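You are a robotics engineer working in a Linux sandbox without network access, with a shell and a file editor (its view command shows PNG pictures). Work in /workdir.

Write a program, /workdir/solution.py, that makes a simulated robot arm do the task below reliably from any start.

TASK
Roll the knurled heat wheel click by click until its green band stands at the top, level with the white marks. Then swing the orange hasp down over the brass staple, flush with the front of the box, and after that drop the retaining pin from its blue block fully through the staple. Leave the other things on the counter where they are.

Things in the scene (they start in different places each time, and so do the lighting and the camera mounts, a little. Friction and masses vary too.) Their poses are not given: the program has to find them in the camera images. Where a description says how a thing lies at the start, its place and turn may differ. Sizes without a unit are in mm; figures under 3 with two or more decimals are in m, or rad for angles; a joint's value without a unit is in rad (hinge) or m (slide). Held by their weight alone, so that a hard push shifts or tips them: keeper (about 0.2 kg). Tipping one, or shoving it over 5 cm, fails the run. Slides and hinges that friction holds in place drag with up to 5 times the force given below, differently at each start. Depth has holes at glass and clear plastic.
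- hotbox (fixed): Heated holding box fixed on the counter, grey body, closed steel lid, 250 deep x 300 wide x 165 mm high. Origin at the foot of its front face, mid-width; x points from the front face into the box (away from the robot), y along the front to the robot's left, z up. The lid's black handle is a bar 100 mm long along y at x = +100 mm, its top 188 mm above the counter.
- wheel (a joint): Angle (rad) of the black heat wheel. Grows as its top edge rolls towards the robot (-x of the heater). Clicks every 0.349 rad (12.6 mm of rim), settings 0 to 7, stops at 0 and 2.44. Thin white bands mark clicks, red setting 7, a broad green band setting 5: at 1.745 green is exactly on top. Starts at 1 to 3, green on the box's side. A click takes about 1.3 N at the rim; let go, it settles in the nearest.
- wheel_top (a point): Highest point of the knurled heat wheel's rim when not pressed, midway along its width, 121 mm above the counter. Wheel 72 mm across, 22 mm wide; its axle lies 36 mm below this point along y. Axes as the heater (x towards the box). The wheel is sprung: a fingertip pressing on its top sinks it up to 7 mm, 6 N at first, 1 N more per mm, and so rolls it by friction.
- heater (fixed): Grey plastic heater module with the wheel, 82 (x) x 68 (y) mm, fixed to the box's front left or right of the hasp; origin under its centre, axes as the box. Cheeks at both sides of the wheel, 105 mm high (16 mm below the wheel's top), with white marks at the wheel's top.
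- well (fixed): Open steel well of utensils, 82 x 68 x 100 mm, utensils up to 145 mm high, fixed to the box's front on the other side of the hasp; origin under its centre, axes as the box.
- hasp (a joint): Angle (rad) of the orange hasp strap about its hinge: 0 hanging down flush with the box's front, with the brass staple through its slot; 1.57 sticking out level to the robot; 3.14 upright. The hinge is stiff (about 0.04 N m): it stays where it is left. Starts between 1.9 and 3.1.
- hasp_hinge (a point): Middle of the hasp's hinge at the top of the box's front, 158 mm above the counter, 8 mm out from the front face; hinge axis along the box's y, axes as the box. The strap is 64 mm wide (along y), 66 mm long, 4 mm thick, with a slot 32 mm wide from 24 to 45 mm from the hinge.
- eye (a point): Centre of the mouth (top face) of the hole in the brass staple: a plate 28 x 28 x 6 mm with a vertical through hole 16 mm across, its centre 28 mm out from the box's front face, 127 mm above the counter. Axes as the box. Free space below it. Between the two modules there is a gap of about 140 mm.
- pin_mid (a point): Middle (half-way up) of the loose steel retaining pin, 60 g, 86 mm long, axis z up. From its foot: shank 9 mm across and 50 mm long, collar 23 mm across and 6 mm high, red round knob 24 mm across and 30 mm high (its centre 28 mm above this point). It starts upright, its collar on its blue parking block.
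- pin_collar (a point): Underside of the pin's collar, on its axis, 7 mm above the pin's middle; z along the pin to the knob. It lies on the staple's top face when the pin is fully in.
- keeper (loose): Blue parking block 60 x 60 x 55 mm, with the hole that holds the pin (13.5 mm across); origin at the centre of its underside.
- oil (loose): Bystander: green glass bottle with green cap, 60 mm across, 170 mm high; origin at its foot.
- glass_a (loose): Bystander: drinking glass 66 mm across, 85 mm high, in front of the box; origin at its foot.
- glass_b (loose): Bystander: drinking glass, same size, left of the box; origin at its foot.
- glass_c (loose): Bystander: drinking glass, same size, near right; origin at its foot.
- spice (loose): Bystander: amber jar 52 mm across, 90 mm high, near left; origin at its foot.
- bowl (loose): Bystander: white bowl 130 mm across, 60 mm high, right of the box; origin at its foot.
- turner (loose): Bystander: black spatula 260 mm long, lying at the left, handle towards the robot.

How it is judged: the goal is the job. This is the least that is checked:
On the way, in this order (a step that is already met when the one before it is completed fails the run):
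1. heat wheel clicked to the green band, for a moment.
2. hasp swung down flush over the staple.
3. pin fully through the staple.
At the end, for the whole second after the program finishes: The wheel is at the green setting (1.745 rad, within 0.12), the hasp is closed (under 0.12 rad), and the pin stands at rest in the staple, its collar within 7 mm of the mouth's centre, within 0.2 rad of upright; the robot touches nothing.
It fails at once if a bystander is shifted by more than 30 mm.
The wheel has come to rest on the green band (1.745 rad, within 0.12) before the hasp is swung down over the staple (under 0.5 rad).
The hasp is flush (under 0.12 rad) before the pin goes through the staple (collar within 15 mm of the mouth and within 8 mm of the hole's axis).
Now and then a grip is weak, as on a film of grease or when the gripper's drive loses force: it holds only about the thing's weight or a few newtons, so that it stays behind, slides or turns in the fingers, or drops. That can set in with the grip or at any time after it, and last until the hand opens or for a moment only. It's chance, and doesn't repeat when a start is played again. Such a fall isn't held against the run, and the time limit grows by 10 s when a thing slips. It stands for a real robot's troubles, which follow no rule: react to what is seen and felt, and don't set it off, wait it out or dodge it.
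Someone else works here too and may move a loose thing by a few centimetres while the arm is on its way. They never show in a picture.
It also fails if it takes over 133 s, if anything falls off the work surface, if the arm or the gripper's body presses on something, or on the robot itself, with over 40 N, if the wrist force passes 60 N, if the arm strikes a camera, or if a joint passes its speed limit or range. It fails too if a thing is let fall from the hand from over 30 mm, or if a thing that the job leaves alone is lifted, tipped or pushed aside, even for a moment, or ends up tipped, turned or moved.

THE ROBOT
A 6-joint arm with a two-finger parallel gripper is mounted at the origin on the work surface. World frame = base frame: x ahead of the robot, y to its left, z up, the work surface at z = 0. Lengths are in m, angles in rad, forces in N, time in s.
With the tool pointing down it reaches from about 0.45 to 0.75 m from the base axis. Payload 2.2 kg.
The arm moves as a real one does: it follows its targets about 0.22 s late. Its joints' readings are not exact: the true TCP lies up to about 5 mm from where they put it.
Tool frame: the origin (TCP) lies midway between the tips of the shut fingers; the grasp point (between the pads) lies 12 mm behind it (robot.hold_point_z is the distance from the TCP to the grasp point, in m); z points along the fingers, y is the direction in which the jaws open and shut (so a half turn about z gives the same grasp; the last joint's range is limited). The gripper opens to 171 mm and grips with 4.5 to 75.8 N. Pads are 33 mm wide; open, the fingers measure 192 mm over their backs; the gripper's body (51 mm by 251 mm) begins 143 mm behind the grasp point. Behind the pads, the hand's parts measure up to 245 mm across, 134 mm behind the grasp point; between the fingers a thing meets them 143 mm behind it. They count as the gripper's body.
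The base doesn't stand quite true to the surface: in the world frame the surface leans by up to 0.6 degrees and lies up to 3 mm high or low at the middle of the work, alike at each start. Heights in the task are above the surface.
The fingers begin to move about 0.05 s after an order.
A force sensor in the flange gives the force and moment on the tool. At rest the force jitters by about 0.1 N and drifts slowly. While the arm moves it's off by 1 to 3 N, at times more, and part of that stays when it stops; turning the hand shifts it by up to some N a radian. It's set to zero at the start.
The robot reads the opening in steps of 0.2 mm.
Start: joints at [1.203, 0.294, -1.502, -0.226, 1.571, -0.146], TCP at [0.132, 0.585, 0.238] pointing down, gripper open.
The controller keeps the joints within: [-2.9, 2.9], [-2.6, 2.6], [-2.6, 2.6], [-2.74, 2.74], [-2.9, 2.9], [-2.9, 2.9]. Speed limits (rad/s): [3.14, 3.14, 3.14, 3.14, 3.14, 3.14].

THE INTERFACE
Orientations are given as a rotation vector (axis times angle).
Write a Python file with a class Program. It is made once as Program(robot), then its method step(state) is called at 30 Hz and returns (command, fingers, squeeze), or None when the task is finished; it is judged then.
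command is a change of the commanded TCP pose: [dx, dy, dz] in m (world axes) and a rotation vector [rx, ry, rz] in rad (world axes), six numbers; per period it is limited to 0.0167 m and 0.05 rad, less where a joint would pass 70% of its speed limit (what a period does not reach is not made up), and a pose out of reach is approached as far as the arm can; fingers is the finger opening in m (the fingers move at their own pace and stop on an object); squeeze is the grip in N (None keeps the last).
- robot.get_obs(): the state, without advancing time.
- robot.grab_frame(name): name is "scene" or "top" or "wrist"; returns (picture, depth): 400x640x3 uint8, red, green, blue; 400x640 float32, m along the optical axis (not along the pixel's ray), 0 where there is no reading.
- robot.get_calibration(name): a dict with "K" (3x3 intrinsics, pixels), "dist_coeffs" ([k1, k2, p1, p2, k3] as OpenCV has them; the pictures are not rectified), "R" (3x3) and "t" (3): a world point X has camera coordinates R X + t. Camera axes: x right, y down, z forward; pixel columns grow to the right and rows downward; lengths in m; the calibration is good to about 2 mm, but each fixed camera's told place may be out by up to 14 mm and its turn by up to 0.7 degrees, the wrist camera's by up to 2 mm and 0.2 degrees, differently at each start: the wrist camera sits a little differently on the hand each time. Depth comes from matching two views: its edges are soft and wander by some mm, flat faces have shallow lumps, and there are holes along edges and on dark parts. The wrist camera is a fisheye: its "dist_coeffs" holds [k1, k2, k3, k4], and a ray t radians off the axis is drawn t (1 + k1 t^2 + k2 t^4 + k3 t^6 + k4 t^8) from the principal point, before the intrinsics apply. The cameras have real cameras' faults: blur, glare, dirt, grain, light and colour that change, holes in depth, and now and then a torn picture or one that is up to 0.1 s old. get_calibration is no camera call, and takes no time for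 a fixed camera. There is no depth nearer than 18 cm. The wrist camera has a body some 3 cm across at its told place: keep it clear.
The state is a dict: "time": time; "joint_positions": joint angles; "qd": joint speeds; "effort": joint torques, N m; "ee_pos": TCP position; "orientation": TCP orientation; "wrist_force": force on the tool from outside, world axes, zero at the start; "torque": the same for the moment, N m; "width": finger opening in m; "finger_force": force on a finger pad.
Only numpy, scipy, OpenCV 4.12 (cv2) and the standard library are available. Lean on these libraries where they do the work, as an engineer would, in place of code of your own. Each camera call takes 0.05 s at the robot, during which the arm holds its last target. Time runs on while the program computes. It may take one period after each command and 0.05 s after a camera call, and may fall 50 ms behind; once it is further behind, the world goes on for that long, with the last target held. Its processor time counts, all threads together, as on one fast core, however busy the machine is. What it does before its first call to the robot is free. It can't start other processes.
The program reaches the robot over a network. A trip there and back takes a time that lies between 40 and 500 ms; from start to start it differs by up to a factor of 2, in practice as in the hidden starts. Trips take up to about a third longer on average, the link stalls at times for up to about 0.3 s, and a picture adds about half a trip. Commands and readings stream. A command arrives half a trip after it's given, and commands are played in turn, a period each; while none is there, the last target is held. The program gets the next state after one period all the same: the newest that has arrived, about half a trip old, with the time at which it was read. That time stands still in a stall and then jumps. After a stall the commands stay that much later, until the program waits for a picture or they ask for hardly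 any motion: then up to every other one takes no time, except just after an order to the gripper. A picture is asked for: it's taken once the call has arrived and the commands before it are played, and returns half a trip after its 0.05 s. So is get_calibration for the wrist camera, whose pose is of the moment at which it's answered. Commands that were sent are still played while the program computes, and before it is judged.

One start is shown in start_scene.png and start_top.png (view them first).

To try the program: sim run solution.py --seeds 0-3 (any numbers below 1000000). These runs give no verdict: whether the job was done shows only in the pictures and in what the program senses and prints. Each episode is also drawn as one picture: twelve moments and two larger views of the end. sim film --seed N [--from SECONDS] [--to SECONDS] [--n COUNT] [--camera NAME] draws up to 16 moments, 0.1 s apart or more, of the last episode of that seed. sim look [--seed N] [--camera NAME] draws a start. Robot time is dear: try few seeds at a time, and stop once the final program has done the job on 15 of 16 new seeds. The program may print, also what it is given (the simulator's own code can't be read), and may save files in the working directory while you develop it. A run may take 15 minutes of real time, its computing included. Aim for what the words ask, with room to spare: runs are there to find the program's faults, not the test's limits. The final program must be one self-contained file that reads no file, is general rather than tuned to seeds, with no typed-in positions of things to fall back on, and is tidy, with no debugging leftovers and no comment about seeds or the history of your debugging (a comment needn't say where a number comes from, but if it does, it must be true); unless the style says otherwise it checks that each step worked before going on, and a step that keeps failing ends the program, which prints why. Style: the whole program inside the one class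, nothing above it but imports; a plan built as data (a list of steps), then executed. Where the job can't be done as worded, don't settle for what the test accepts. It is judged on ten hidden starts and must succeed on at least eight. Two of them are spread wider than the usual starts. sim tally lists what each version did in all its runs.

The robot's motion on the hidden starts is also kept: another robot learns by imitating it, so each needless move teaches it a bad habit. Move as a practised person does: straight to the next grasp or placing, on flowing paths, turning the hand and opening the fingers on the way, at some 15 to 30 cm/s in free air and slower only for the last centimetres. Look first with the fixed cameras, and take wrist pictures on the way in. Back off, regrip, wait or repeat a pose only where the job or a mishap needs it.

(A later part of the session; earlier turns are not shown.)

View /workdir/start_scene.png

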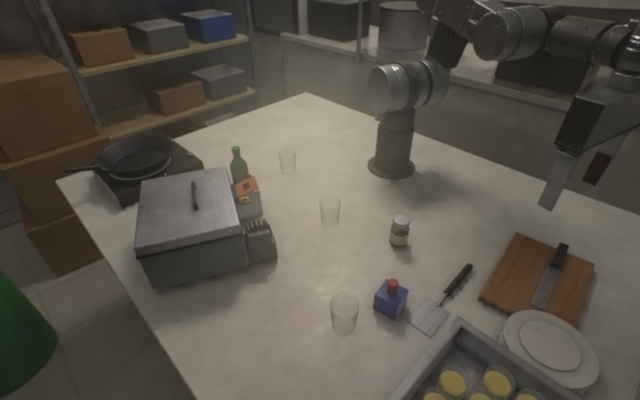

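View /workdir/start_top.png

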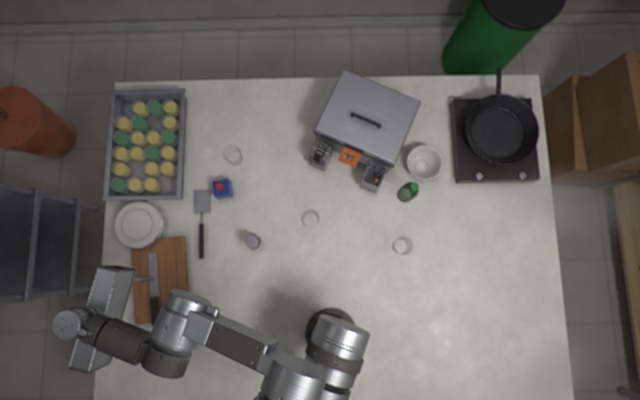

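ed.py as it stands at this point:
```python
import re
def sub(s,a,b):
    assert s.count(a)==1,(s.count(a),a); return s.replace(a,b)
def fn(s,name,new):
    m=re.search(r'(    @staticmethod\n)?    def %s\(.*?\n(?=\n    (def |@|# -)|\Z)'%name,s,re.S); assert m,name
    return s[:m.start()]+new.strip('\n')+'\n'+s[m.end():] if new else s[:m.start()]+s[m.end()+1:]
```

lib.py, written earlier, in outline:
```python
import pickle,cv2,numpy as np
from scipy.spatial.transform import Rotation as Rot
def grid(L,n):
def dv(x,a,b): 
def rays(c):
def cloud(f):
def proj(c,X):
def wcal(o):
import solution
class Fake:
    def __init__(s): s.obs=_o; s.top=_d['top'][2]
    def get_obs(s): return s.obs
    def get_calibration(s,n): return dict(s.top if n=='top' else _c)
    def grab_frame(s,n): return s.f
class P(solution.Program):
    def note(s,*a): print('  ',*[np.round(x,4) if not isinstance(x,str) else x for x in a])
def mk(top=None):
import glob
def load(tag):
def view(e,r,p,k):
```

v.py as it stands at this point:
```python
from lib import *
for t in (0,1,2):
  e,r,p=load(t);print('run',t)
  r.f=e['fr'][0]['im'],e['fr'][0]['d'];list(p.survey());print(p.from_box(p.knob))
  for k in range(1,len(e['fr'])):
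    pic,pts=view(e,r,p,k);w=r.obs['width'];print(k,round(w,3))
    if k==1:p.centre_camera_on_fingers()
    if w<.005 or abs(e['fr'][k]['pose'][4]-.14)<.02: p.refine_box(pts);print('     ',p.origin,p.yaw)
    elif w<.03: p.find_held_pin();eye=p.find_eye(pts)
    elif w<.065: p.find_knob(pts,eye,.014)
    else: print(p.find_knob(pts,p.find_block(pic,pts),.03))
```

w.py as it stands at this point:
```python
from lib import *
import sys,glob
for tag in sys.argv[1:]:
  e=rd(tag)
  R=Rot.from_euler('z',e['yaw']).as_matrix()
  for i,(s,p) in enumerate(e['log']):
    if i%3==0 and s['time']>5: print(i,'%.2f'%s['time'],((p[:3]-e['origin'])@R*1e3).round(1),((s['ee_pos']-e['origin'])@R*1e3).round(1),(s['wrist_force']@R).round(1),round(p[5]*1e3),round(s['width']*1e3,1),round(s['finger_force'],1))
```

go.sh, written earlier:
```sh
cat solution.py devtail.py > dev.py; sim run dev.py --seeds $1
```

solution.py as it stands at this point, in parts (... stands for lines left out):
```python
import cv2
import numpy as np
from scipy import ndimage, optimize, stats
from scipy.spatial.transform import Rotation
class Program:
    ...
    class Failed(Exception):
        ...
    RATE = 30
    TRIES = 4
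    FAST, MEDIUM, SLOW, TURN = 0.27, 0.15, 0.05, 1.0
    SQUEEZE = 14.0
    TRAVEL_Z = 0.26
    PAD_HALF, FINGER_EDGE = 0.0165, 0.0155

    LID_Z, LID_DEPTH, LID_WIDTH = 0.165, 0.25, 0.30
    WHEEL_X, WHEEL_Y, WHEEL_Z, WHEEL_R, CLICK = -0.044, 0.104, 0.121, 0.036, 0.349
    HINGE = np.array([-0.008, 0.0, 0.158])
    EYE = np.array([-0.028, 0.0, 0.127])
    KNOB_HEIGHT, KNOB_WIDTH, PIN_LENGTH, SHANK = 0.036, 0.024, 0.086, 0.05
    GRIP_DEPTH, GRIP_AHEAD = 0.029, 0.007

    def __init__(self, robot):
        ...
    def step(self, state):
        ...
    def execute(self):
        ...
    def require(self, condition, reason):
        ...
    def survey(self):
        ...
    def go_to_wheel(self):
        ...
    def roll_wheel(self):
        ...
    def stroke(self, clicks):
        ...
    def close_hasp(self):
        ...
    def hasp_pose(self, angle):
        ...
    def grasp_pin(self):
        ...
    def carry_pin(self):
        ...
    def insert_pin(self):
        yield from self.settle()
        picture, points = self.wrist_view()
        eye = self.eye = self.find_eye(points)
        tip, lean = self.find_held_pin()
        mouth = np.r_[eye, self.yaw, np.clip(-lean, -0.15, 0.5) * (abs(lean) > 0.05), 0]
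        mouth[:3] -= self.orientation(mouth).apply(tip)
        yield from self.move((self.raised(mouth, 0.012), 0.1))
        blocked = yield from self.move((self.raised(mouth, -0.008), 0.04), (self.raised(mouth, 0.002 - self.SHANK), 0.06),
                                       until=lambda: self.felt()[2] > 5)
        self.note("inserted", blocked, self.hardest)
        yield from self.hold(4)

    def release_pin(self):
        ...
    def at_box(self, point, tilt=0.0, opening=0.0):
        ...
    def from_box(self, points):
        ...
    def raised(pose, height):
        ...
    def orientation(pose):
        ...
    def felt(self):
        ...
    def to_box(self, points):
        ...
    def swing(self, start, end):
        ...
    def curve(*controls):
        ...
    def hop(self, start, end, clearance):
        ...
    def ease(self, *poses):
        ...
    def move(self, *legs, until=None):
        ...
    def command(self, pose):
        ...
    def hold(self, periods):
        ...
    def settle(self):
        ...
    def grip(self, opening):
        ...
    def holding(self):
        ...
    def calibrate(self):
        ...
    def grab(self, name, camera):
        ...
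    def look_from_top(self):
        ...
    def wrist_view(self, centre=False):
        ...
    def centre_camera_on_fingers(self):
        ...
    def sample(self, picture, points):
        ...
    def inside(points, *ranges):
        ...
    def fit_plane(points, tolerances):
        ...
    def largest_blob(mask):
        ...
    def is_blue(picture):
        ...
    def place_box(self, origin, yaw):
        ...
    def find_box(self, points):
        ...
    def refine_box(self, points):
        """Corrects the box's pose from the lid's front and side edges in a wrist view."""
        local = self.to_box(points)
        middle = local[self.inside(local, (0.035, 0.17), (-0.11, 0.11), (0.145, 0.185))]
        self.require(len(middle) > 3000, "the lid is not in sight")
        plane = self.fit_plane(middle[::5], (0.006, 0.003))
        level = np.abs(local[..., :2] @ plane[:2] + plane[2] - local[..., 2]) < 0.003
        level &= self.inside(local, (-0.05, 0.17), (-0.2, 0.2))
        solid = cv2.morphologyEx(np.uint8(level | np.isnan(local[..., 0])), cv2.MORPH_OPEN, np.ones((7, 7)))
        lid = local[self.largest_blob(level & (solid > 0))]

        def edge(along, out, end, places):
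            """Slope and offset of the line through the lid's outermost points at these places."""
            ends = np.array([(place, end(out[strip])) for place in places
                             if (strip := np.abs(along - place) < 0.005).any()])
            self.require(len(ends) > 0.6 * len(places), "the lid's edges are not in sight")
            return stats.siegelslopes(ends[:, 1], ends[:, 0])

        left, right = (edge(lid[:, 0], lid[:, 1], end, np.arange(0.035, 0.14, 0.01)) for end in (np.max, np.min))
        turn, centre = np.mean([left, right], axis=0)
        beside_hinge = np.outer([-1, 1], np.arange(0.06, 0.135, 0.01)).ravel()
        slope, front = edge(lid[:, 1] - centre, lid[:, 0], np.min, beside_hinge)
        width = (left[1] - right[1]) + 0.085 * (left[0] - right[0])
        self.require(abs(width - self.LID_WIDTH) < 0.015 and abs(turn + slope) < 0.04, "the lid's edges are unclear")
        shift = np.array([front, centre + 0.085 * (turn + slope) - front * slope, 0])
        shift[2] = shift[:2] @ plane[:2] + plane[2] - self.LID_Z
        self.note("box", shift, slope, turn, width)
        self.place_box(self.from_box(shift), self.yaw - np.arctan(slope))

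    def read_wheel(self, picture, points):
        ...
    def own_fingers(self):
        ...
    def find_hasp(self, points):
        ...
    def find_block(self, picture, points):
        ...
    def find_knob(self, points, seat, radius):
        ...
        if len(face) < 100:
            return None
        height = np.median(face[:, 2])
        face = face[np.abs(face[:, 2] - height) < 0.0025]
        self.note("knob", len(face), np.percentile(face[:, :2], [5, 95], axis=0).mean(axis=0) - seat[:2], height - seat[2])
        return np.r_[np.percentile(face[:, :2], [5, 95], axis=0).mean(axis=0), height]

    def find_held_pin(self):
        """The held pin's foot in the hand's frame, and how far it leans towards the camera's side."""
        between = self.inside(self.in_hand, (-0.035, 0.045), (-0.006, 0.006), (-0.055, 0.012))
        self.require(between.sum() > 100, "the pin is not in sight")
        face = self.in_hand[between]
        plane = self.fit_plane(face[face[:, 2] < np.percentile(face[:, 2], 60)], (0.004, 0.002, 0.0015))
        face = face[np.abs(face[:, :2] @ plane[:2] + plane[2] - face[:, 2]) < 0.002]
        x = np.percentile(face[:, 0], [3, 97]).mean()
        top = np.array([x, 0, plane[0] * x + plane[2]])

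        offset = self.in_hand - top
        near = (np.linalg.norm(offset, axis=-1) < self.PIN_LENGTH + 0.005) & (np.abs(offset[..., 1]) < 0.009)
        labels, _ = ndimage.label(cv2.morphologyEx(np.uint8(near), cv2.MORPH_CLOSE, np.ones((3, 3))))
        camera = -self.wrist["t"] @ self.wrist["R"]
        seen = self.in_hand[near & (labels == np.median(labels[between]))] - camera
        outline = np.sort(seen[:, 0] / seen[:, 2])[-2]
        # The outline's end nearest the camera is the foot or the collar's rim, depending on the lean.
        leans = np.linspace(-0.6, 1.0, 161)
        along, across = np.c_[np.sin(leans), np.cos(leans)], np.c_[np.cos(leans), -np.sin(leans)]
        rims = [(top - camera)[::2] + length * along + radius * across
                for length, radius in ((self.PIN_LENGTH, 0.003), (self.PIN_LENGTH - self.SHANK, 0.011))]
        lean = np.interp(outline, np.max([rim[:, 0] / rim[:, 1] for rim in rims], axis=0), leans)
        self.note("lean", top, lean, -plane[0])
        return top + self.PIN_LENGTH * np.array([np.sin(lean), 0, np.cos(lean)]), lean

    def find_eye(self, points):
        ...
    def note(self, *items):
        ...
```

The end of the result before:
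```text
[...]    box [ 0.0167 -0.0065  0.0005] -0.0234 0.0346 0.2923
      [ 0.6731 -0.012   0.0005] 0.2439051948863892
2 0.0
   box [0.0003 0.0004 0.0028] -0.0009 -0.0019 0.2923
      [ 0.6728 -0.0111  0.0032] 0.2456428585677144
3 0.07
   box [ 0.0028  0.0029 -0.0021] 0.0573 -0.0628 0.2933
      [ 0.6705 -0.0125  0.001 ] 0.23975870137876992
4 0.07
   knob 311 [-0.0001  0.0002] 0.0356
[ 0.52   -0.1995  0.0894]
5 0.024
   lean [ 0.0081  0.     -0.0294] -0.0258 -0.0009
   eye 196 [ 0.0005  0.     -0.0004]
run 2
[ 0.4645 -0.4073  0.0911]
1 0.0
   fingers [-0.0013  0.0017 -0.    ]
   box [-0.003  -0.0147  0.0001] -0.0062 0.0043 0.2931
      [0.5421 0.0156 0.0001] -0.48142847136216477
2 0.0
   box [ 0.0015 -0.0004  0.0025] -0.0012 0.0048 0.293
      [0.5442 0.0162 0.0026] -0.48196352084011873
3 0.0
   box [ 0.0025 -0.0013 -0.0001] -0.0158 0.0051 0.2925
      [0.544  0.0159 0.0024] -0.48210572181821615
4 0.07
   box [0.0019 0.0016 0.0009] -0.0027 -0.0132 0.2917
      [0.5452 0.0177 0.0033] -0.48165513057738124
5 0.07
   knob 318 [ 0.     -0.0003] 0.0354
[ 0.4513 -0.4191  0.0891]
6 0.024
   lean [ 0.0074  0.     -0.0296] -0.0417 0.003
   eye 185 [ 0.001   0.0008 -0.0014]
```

```bash
cd /workdir; cat > e3.py <<'E'
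from ed import *
s=open('solution.py').read()
s=fn(s,'find_held_pin','''
    def find_held_pin(self):
        """The held pin's foot in the hand's frame and its lean to the camera's side, from the knob's top face."""
        between = self.in_hand[self.inside(self.in_hand, (-0.035, 0.045), (-0.008, 0.008), (-0.055, 0.012))]
        self.require(len(between) > 100, "the pin is not in sight")
        plane = self.fit_plane(between[between[:, 2] < np.percentile(between[:, 2], 70)], (0.004, 0.002, 0.0015))
        for _ in range(3):
            face = between[np.abs(between[:, :2] @ plane[:2] + plane[2] - between[:, 2]) < 0.0015]
            x = np.percentile(face[:, 0], [3, 97]).mean()
            plane = self.fit_plane(face[np.abs(face[:, 0] - x) < 0.008], (1,))
        lean = -np.arctan(plane[0])
        top = np.array([x, 0, plane[0] * x + plane[2]])
        self.note("lean", top, lean, plane[1], len(face))
        return top + self.PIN_LENGTH * np.array([np.sin(lean), 0, np.cos(lean)]), lean
''')
open('solution.py','w').write(s)
E
python3 e3.py; cat > v.py <<'E'
from lib import *
for t,kw,kp in ((0,2,5),(1,2,5),(2,3,6)):
  e,r,p=load(t);print('run',t)
  view(e,r,p,1);p.centre_camera_on_fingers()
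  pic,pts=view(e,r,p,kw);p.refine_box(pts);p.read_wheel(pic,pts)
  X=np.array([p.to_box(s['ee_pos']) for s,q in e['log'] if e['fr'][kw]['obs']['time']<s['time']<e['fr'][kw+1]['obs']['time']]);X=X[X[:,2]<.11];print('deepest',X[X[:,0].argmax()],p.to_box(p.hasp_pose(0)[:3]))
  pic,pts=view(e,r,p,kw+1);p.refine_box(pts);p.find_eye(pts);p.find_hasp(pts)
  view(e,r,p,kp);p.find_held_pin()
E
python3 v.py
```

```text
run 0
   fingers [-0.0008 -0.0002 -0.    ]
   box [ 0.004  -0.0013  0.0017] 0.0003 -0.0029 0.2927
   wheel [-0.0454 -0.1035  0.1213] 0.3109 0.025 14
deepest [-0.0296  0.0013  0.1019] [-0.0263  0.      0.103 ]
   box [0.0036 0.0006 0.0005] -0.0041 -0.0039 0.2917
   eye 291 [-0.0013  0.0001 -0.0001]
   hasp 71 [0.0879 0.1021 0.1139]
   lean [ 0.0088  0.     -0.0295] -0.0071 -0.0168 409
run 1
   fingers [ 0.0003  0.0011 -0.    ]
   box [0.0003 0.0004 0.0028] -0.0009 -0.0019 0.2923
   wheel [-0.0451  0.1038  0.1213] 0.3965 0.025 14
deepest [-0.0288 -0.0052  0.1019] [-0.0263  0.      0.103 ]
   box [ 0.0028  0.0029 -0.0021] 0.0573 -0.0628 0.2933
   eye 283 [-0.0015 -0.0003 -0.0002]
   hasp 58 [0.0195 0.0322 0.0474]
   lean [ 0.008   0.     -0.0293] -0.0143 0.011 407
run 2
   fingers [-0.0013  0.0017 -0.    ]
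   box [ 0.0025 -0.0013 -0.0001] -0.0158 0.0051 0.2925
   wheel [-0.0452 -0.1034  0.1215] 0.3156 -0.0 15
deepest [-0.0255  0.0014  0.1012] [-0.0263 -0.      0.103 ]
   box [0.0019 0.0016 0.0009] -0.0027 -0.0132 0.2917
   eye 307 [-0.0013 -0.0003 -0.0003]
   hasp 61 [0.0227 0.0351 0.0447]
   lean [ 0.0073  0.     -0.0294] -0.0124 -0.0057 422
```

```bash
cd /workdir; sed -i 's/shift = np.array(\[front, centre/shift = np.array([front - self.LID_ROUNDING, centre/; s/LID_Z, LID_DEPTH, LID_WIDTH = 0.165, 0.25, 0.30/LID_Z, LID_DEPTH, LID_WIDTH, LID_ROUNDING = 0.165, 0.25, 0.30, 0.001/' solution.py; sh go.sh 5-8
```

```text
seed 5: ran (25.76 s, 0.88 s of it while the program computed)
  peaks (forces smoothed over 0.04 s; joint_speed as a share of its limit): {'wrist_N': 19.95, 'joint_speed': 0.3}
  printed:
    log 49025
    4.8 fingers [ 0.0012  0.0018 -0.    ]
    4.8 box [ 0.0131 -0.0001  0.0023] -0.0254 0.0159 0.2933
    4.8 wheel [-0.0438  0.1037  0.1213] 0.4241 2.0 17
    4.8 hasp 258 [1.9585 1.9862 2.0072]
    7.7 pressed 9.2582
    8.1 box [0.     0.0003 0.0023] -0.0013 -0.012 0.2928
    8.1 wheel [-0.0441  0.1031  0.1213] 0.4172 0.025 16
    12.2 pushed 21.3902
    12.6 box [-0.0015 -0.0016 -0.0016] -0.0001 -0.0001 0.2933
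    12.6 hasp 60 [-0.0016  0.0048  0.0142]
    15.0 knob 333 [-0.0002 -0.0006] 0.0354
    20.1 eye 201 [ 0.0007 -0.001  -0.0019]
    20.1 lean [ 0.0081  0.     -0.0294] -0.0156 0.003 419
    22.2 inserted False 1.7331
    24.3 knob 316 [-0.0003 -0.0002] 0.0377
    Done: wheel on green, hasp flush, pin seated.
seed 6: ran (33.45 s, 1.05 s of it while the program computed)
  peaks (forces smoothed over 0.04 s; joint_speed as a share of its limit): {'wrist_N': 8.3, 'joint_speed': 0.29}
  printed:
    log 24305
    5.4 fingers [ 0.      0.0018 -0.    ]
    5.4 box [0.014  0.0006 0.0048] 0.0006 0.0041 0.2923
    5.4 wheel [-0.0435  0.1031  0.1214] 0.0734 0.0 0
    5.4 hasp 253 [1.8663 1.895  1.9167]
    8.3 pressed 6.7011
    8.8 box [ 0.0007 -0.0008  0.0022] -0.0049 -0.0024 0.2922
    8.8 wheel [-0.0433  0.1039  0.1215] 0.0622 0.0 0
    8.8 s, roll the wheel: the green band is not in sight
    11.6 pressed 5.9775
    12.2 box [-0.0004 -0.      0.0001] -0.0003 -0.0171 0.2919
    12.2 wheel [-0.0439  0.1038  0.1214] 0.1389 -0.925 12
    14.6 pressed 6.9078
    15.3 box [ 0.0003  0.0001 -0.0003] 0.0042 -0.0089 0.2924
    15.3 wheel [-0.0442  0.1035  0.1216] 0.1349 -0.025 10
    19.4 pushed 9.9969
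    19.9 box [-0.0025 -0.0014 -0.0017] 0.0026 -0.0021 0.2924
    19.9 hasp 64 [-0.0057  0.0056  0.0193]
    22.4 knob 282 [0.0035 0.0197] 0.0356
    27.6 eye 190 [ 0.0021  0.0007 -0.0003]
    27.6 lean [ 0.0085  0.     -0.0298] -0.023 -0.0003 418
    29.7 inserted False 1.5166
    31.9 knob 295 [-0.0004 -0.0002] 0.0364
    Done: wheel on green, hasp flush, pin seated.
seed 7: ran (28.67 s, 0.78 s of it while the program computed)
  peaks (forces smoothed over 0.04 s; joint_speed as a share of its limit): {'wrist_N': 7.68, 'joint_speed': 0.27}
  printed:
    log 46640
    5.5 fingers [-0.0001  0.0007 -0.    ]
    5.5 box [0.0089 0.0019 0.0022] 0.0462 -0.0402 0.2934
    5.5 wheel [-0.0438 -0.1041  0.1214] 0.3072 2.1 15
    5.5 hasp 307 [2.3    2.3204 2.3375]
    8.4 pressed 8.1716
    8.9 box [ 0.0005 -0.0002  0.0024] 0.0016 0.0043 0.2924
    8.9 wheel [-0.0445 -0.1041  0.1215] 0.3967 -0.0 15
    13.2 pushed 3.333
    13.9 box [0.0002 0.0018 0.0009] 0.0016 -0.0039 0.2929
    13.9 hasp 74 [0.0283 0.0402 0.0552]
    17.0 knob 315 [ 0.0019 -0.0004] 0.0356
    22.9 eye 195 [-0.0004 -0.     -0.0022]
    22.9 lean [ 0.0079  0.     -0.0296] -0.0158 0.0046 398
    25.1 inserted False 1.5794
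    27.2 knob 279 [-0.0005  0.0001] 0.038
    Done: wheel on green, hasp flush, pin seated.
seed 8: ran (32.46 s, 0.88 s of it while the program computed)
  peaks (forces smoothed over 0.04 s; joint_speed as a share of its limit): {'wrist_N': 11.98, 'joint_speed': 0.31}
  printed:
    log 13527
    5.1 fingers [-0.0004  0.001  -0.    ]
    5.1 box [0.0075 0.0083 0.0032] 0.0138 -0.0205 0.2932
    5.1 wheel [-0.044   0.1039  0.1211] 0.3845 2.0 17
    5.1 hasp 285 [2.3106 2.3374 2.3548]
    8.0 pressed 8.0207
    8.4 box [0.0001 0.0001 0.0021] -0.0006 -0.0069 0.2933
    8.4 wheel [-0.0447  0.1037  0.1211] 0.407 -0.025 16
    12.8 pushed 13.3523
    13.2 box [-0.0023 -0.0013 -0.0022] -0.0006 0.0014 0.2931
    13.2 hasp 70 [-0.0141 -0.0067  0.0074]
    16.0 knob 333 [-0.0004 -0.0003] 0.0355
    20.5 s, carry the pin: the pin slipped out of the fingers
    21.9 knob 327 [-0.0019 -0.0001] 0.0354
    26.8 eye 192 [ 0.001  -0.0016 -0.0006]
    26.8 lean [ 0.0075  0.     -0.0303] -0.0112 -0.0034 422
    29.0 inserted False 1.6761
    31.0 knob 304 [-0.0004  0.0002] 0.0366
    Done: wheel on green, hasp flush, pin seated.
seed 5 drawn, picture: /workdir/pics/film_19_5.png
seed 6 drawn, picture: /workdir/pics/film_19_6.png
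seed 7 drawn, picture: /workdir/pics/film_19_7.png
seed 8 drawn, picture: /workdir/pics/film_19_8.png
4 run
```

```bash
cd /workdir; python3 w.py 13527 | awk '$2>16.8 && $2<21'; cat > v.py <<'E'
from lib import *
L=[]
e,r,p=load(24305)
for f in e['fr'][1:]: L+=[cv2.resize(f['im'][130:250,270:390,::-1],None,fx=4,fy=4,interpolation=cv2.INTER_CUBIC)]
cv2.imwrite('a.png',grid(L,4))
cv2.imwrite('b.png',grid([e['fr'][1]['im'][...,::-1],e['fr'][6]['im'][...,::-1]],2))
E
python3 v.py
```

View /workdir/a.png

View /workdir/b.png

```text
414 16.89 [-324.2  307.1   64.4] [-324.   307.3   96.5] [-4.6  9.1  0.2] 50 54.8 0.0
417 17.00 [-324.2  307.1   64.4] [-324.1  307.2   87.9] [-4.4  8.   0.7] 50 52.9 0.0
420 17.09 [-324.2  307.1   64.4] [-324.2  307.2   80.6] [-5.1  8.8  1.3] 0 51.5 0.0
423 17.19 [-324.2  307.1   64.4] [-324.3  306.9   72.8] [-4.8  8.5  0.2] 0 50.3 0.0
426 17.27 [-324.2  307.1   64.4] [-324.6  306.4   67.6] [-4.6  8.4 -0.5] 0 50.1 0.0
429 17.40 [-324.2  307.1   64.4] [-324.4  306.8   64.8] [-4.3  8.8 -0.3] 0 47.3 0.0
432 17.48 [-324.2  307.1   64.4] [-324.1  307.2   64.5] [-4.5  8.  -0. ] 0 38.2 0.0
435 17.58 [-324.2  307.1   64.4] [-324.2  307.2   64.1] [-4.9  8.2  0.3] 0 25.9 0.0
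438 17.60 [-324.2  307.1   64.4] [-324.1  307.2   64.1] [-3.6  7.5 -0.7] 0 23.8 4.3
441 17.79 [-324.2  307.1   64.5] [-324.   307.4   64. ] [-4.7  8.5  1.1] 0 23.8 10.4
444 17.90 [-324.2  307.1   66.7] [-324.4  307.    63.3] [-4.6  8.3  0.1] 0 24.0 2.7
447 18.00 [-324.2  307.1   73. ] [-324.5  306.9   63.2] [-4.3  8.4  0.3] 0 24.0 2.6
450 18.09 [-324.2  307.1   84.7] [-324.5  306.9   63.2] [-4.1  8.5  0.4] 0 24.0 2.6
453 18.18 [-324.2  307.1  102. ] [-324.4  306.9   63.2] [-4.3  8.6  0.5] 0 24.0 2.6
456 18.30 [-324.2  307.1  121.9] [-325.   306.    63.1] [-3.8  8.5 -0.4] 0 24.0 2.6
459 18.38 [-324.   306.8  141.8] [-325.7  305.1   65.2] [-4.4  8.4 -1.7] 0 24.0 2.6
462 18.49 [-320.5  302.7  160.1] [-325.2  305.7   74.1] [-4.9  7.5 -0.8] 0 23.8 2.6
465 18.60 [-309.7  290.1  173.8] [-324.8  306.2   88.2] [-4.   8.7 -0.9] 0 23.8 2.6
468 18.68 [-304.7  284.2  177.1] [-324.7  306.5  100.6] [-3.8  8.9 -1.3] 0 11.7 0.0
471 18.80 [-304.7  284.2  177.1] [-324.3  307.1  124. ] [-3.5  9.2 -0. ] 0 0.9 0.0
474 18.89 [-304.7  284.2  177.1] [-322.8  305.6  141.4] [-4.9  9.5 -0. ] 0 0.5 0.0
477 18.98 [-304.7  284.2  177.1] [-318.   300.6  155.7] [-5.9  8.8  0.3] 0 0.5 0.0
480 19.07 [-304.7  284.2  177.1] [-310.5  293.   168.7] [-4.3  7.1  2.5] 0 0.5 0.0
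483 19.20 [-304.7  284.2  177.1] [-307.1  287.2  173.6] [-4.7  7.8 -0.1] 0 0.5 0.0
486 19.28 [-304.7  284.2  177.1] [-306.6  285.   173.6] [-4.6  8.6 -0.4] 0 0.5 0.0
489 19.39 [-304.7  284.2  177.1] [-305.9  284.3  174.2] [-4.3  8.7  0.1] 0 0.5 0.0
492 19.48 [-304.7  284.2  177.1] [-305.6  284.1  174.9] [-4.7  8.7  0.1] 0 0.5 0.0
495 19.60 [-304.7  284.2  177.1] [-305.3  284.   175.3] [-4.8  8.7 -0.3] 0 0.5 0.0
498 20.50 [-306.   285.3  176.8] [-304.9  284.   175.9] [-4.7  8.4 -0.4] 3 0.5 0.0
501 20.59 [-316.   293.6  171.2] [-304.9  284.   175.9] [-5.   8.1 -0.3] 30 0.5 0.0
504 20.71 [-325.4  301.6  158.4] [-304.9  284.   175.9] [-4.9  8.4 -0.5] 55 0.5 0.0
507 20.81 [-329.1  304.6  146.7] [-304.9  284.   175.9] [-4.9  8.6 -0.5] 65 0.7 0.0
510 20.90 [-330.5  305.8  138.4] [-305.2  284.3  176. ] [-3.6  7.7 -0.2] 68 7.2 0.0
```

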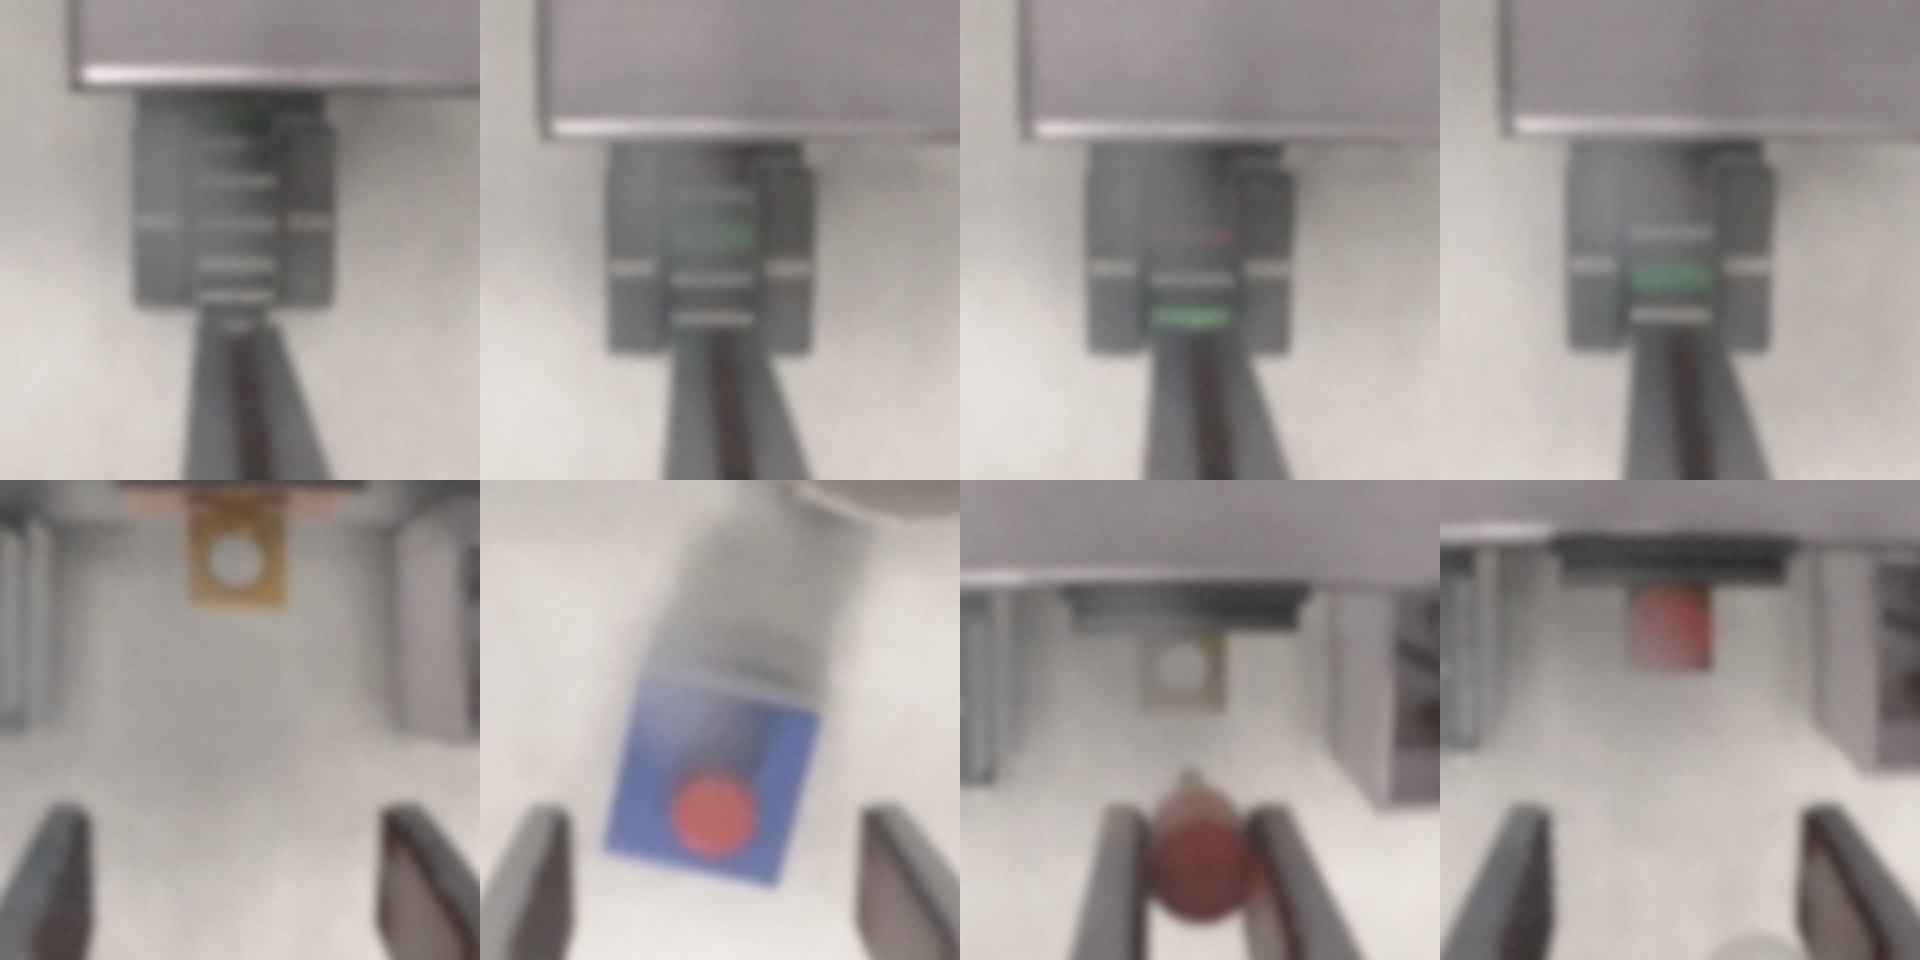

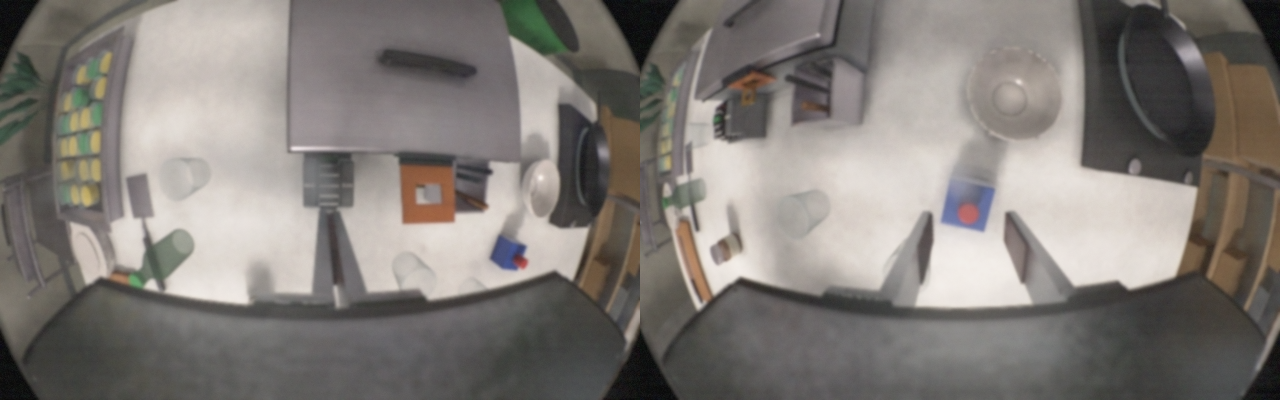

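```bash
cd /workdir; cat > v.py <<'E'
from lib import *
from scipy import stats,ndimage
import os
for n in sorted(os.listdir('runs')):
  e,r,p=load(n.split('_')[0]);p.note=lambda *a:0
  for k in range(1,len(e['fr'])):
    f=e['fr'][k]
    if f['name']!='wrist' or f['obs']['width']>.005 or k>4: continue
    pic,pts=view(e,r,p,k);p.refine_box(pts);p.read_wheel(pic,pts)
    c=np.arange(-1.5,3.55,.05)
    angle,across=np.meshgrid(c*p.CLICK,np.linspace(-.007,.007,11))
    rim=p.wheel+np.dstack([p.WHEEL_R*np.sin(angle),across,p.WHEEL_R*(np.cos(angle)-1)])
    col=p.sample(pic,p.from_box(rim)).mean(0);g=col[:,1];o=col[:,::2].mean(1)
    a,b=stats.siegelslopes(g,o);res=g-a*o-b
    sm=ndimage.uniform_filter1d(res,9)
    print(n[:5],k,p.clicks,round(a,2),'peak',c[sm.argmax()].round(2),sm.max().round(1),'other',sm[abs(c-c[sm.argmax()])>.7].max().round(1),'mad',np.median(abs(res)).round(2),sm[10::20].round(1))
E
python3 v.py
```

```text
0_737 1 2 1.0 peak 2.15 11.8 other 1.2 mad 1.05 [ 0.  -0.4  0.  10.3  0.1]
0_737 2 0 1.07 peak 0.0 27.2 other 1.4 mad 2.11 [-1.9 27.2 -0.5 -9.8  0.6]
13527 1 2 1.01 peak 1.9 33.5 other 6.1 mad 0.65 [ 0.1  0.   0.2 32.8 -0.1]
13527 2 0 1.03 peak 0.0 45.4 other 3.4 mad 1.83 [ -0.9  45.4  -0.6 -16.5   0.8]
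1_569 1 2 1.01 peak 1.85 27.5 other 4.2 mad 0.6 [-0.1 -0.2  0.5 25.2 -0.4]
1_569 2 0 1.01 peak 0.0 37.1 other 2.2 mad 3.05 [ -1.8  37.1  -0.1 -16.7   0.2]
24305 1 None 0.97 peak 3.2 4.8 other 1.0 mad 0.47 [ 1.  -0.3  0.3 -0.6  4.3]
24305 2 None 1.04 peak 0.95 7.1 other 0.4 mad 0.83 [-0.5 -0.9  7.   0.1 -3.6]
24305 3 -1 0.94 peak -0.9 17.8 other 1.3 mad 0.88 [17.2  1.1 -2.5 -0.6 -0.1]
24305 4 0 1.01 peak -0.05 15.6 other 1.3 mad 0.69 [-0.  15.5  0.1 -2.5 -0.7]
2_326 1 None 1.01 peak 3.5 0.5 other 0.3 mad 0.18 [-0.   0.  -0.  -0.   0.3]
2_326 2 2 1.0 peak 1.95 21.4 other 2.4 mad 0.57 [-0.2 -0.1  0.2 21.3  0.1]
2_326 3 0 1.03 peak 0.0 32.2 other 2.4 mad 0.86 [-0.4 32.2 -0.3 -8.5  0.4]
46640 1 2 1.0 peak 2.05 15.3 other 2.0 mad 0.34 [-0.   0.2 -0.1 15.  -0.3]
46640 2 0 1.04 peak 0.0 38.8 other 2.5 mad 2.51 [-2.  38.8 -1.3 -7.9  0.9]
49025 1 2 0.98 peak 1.95 29.0 other 3.9 mad 0.56 [ 0.2 -0.2  0.2 28.7 -1.2]
49025 2 0 1.02 peak 0.0 38.7 other 2.8 mad 1.74 [ -0.8  38.7  -0.7 -15.7   0.8]
```

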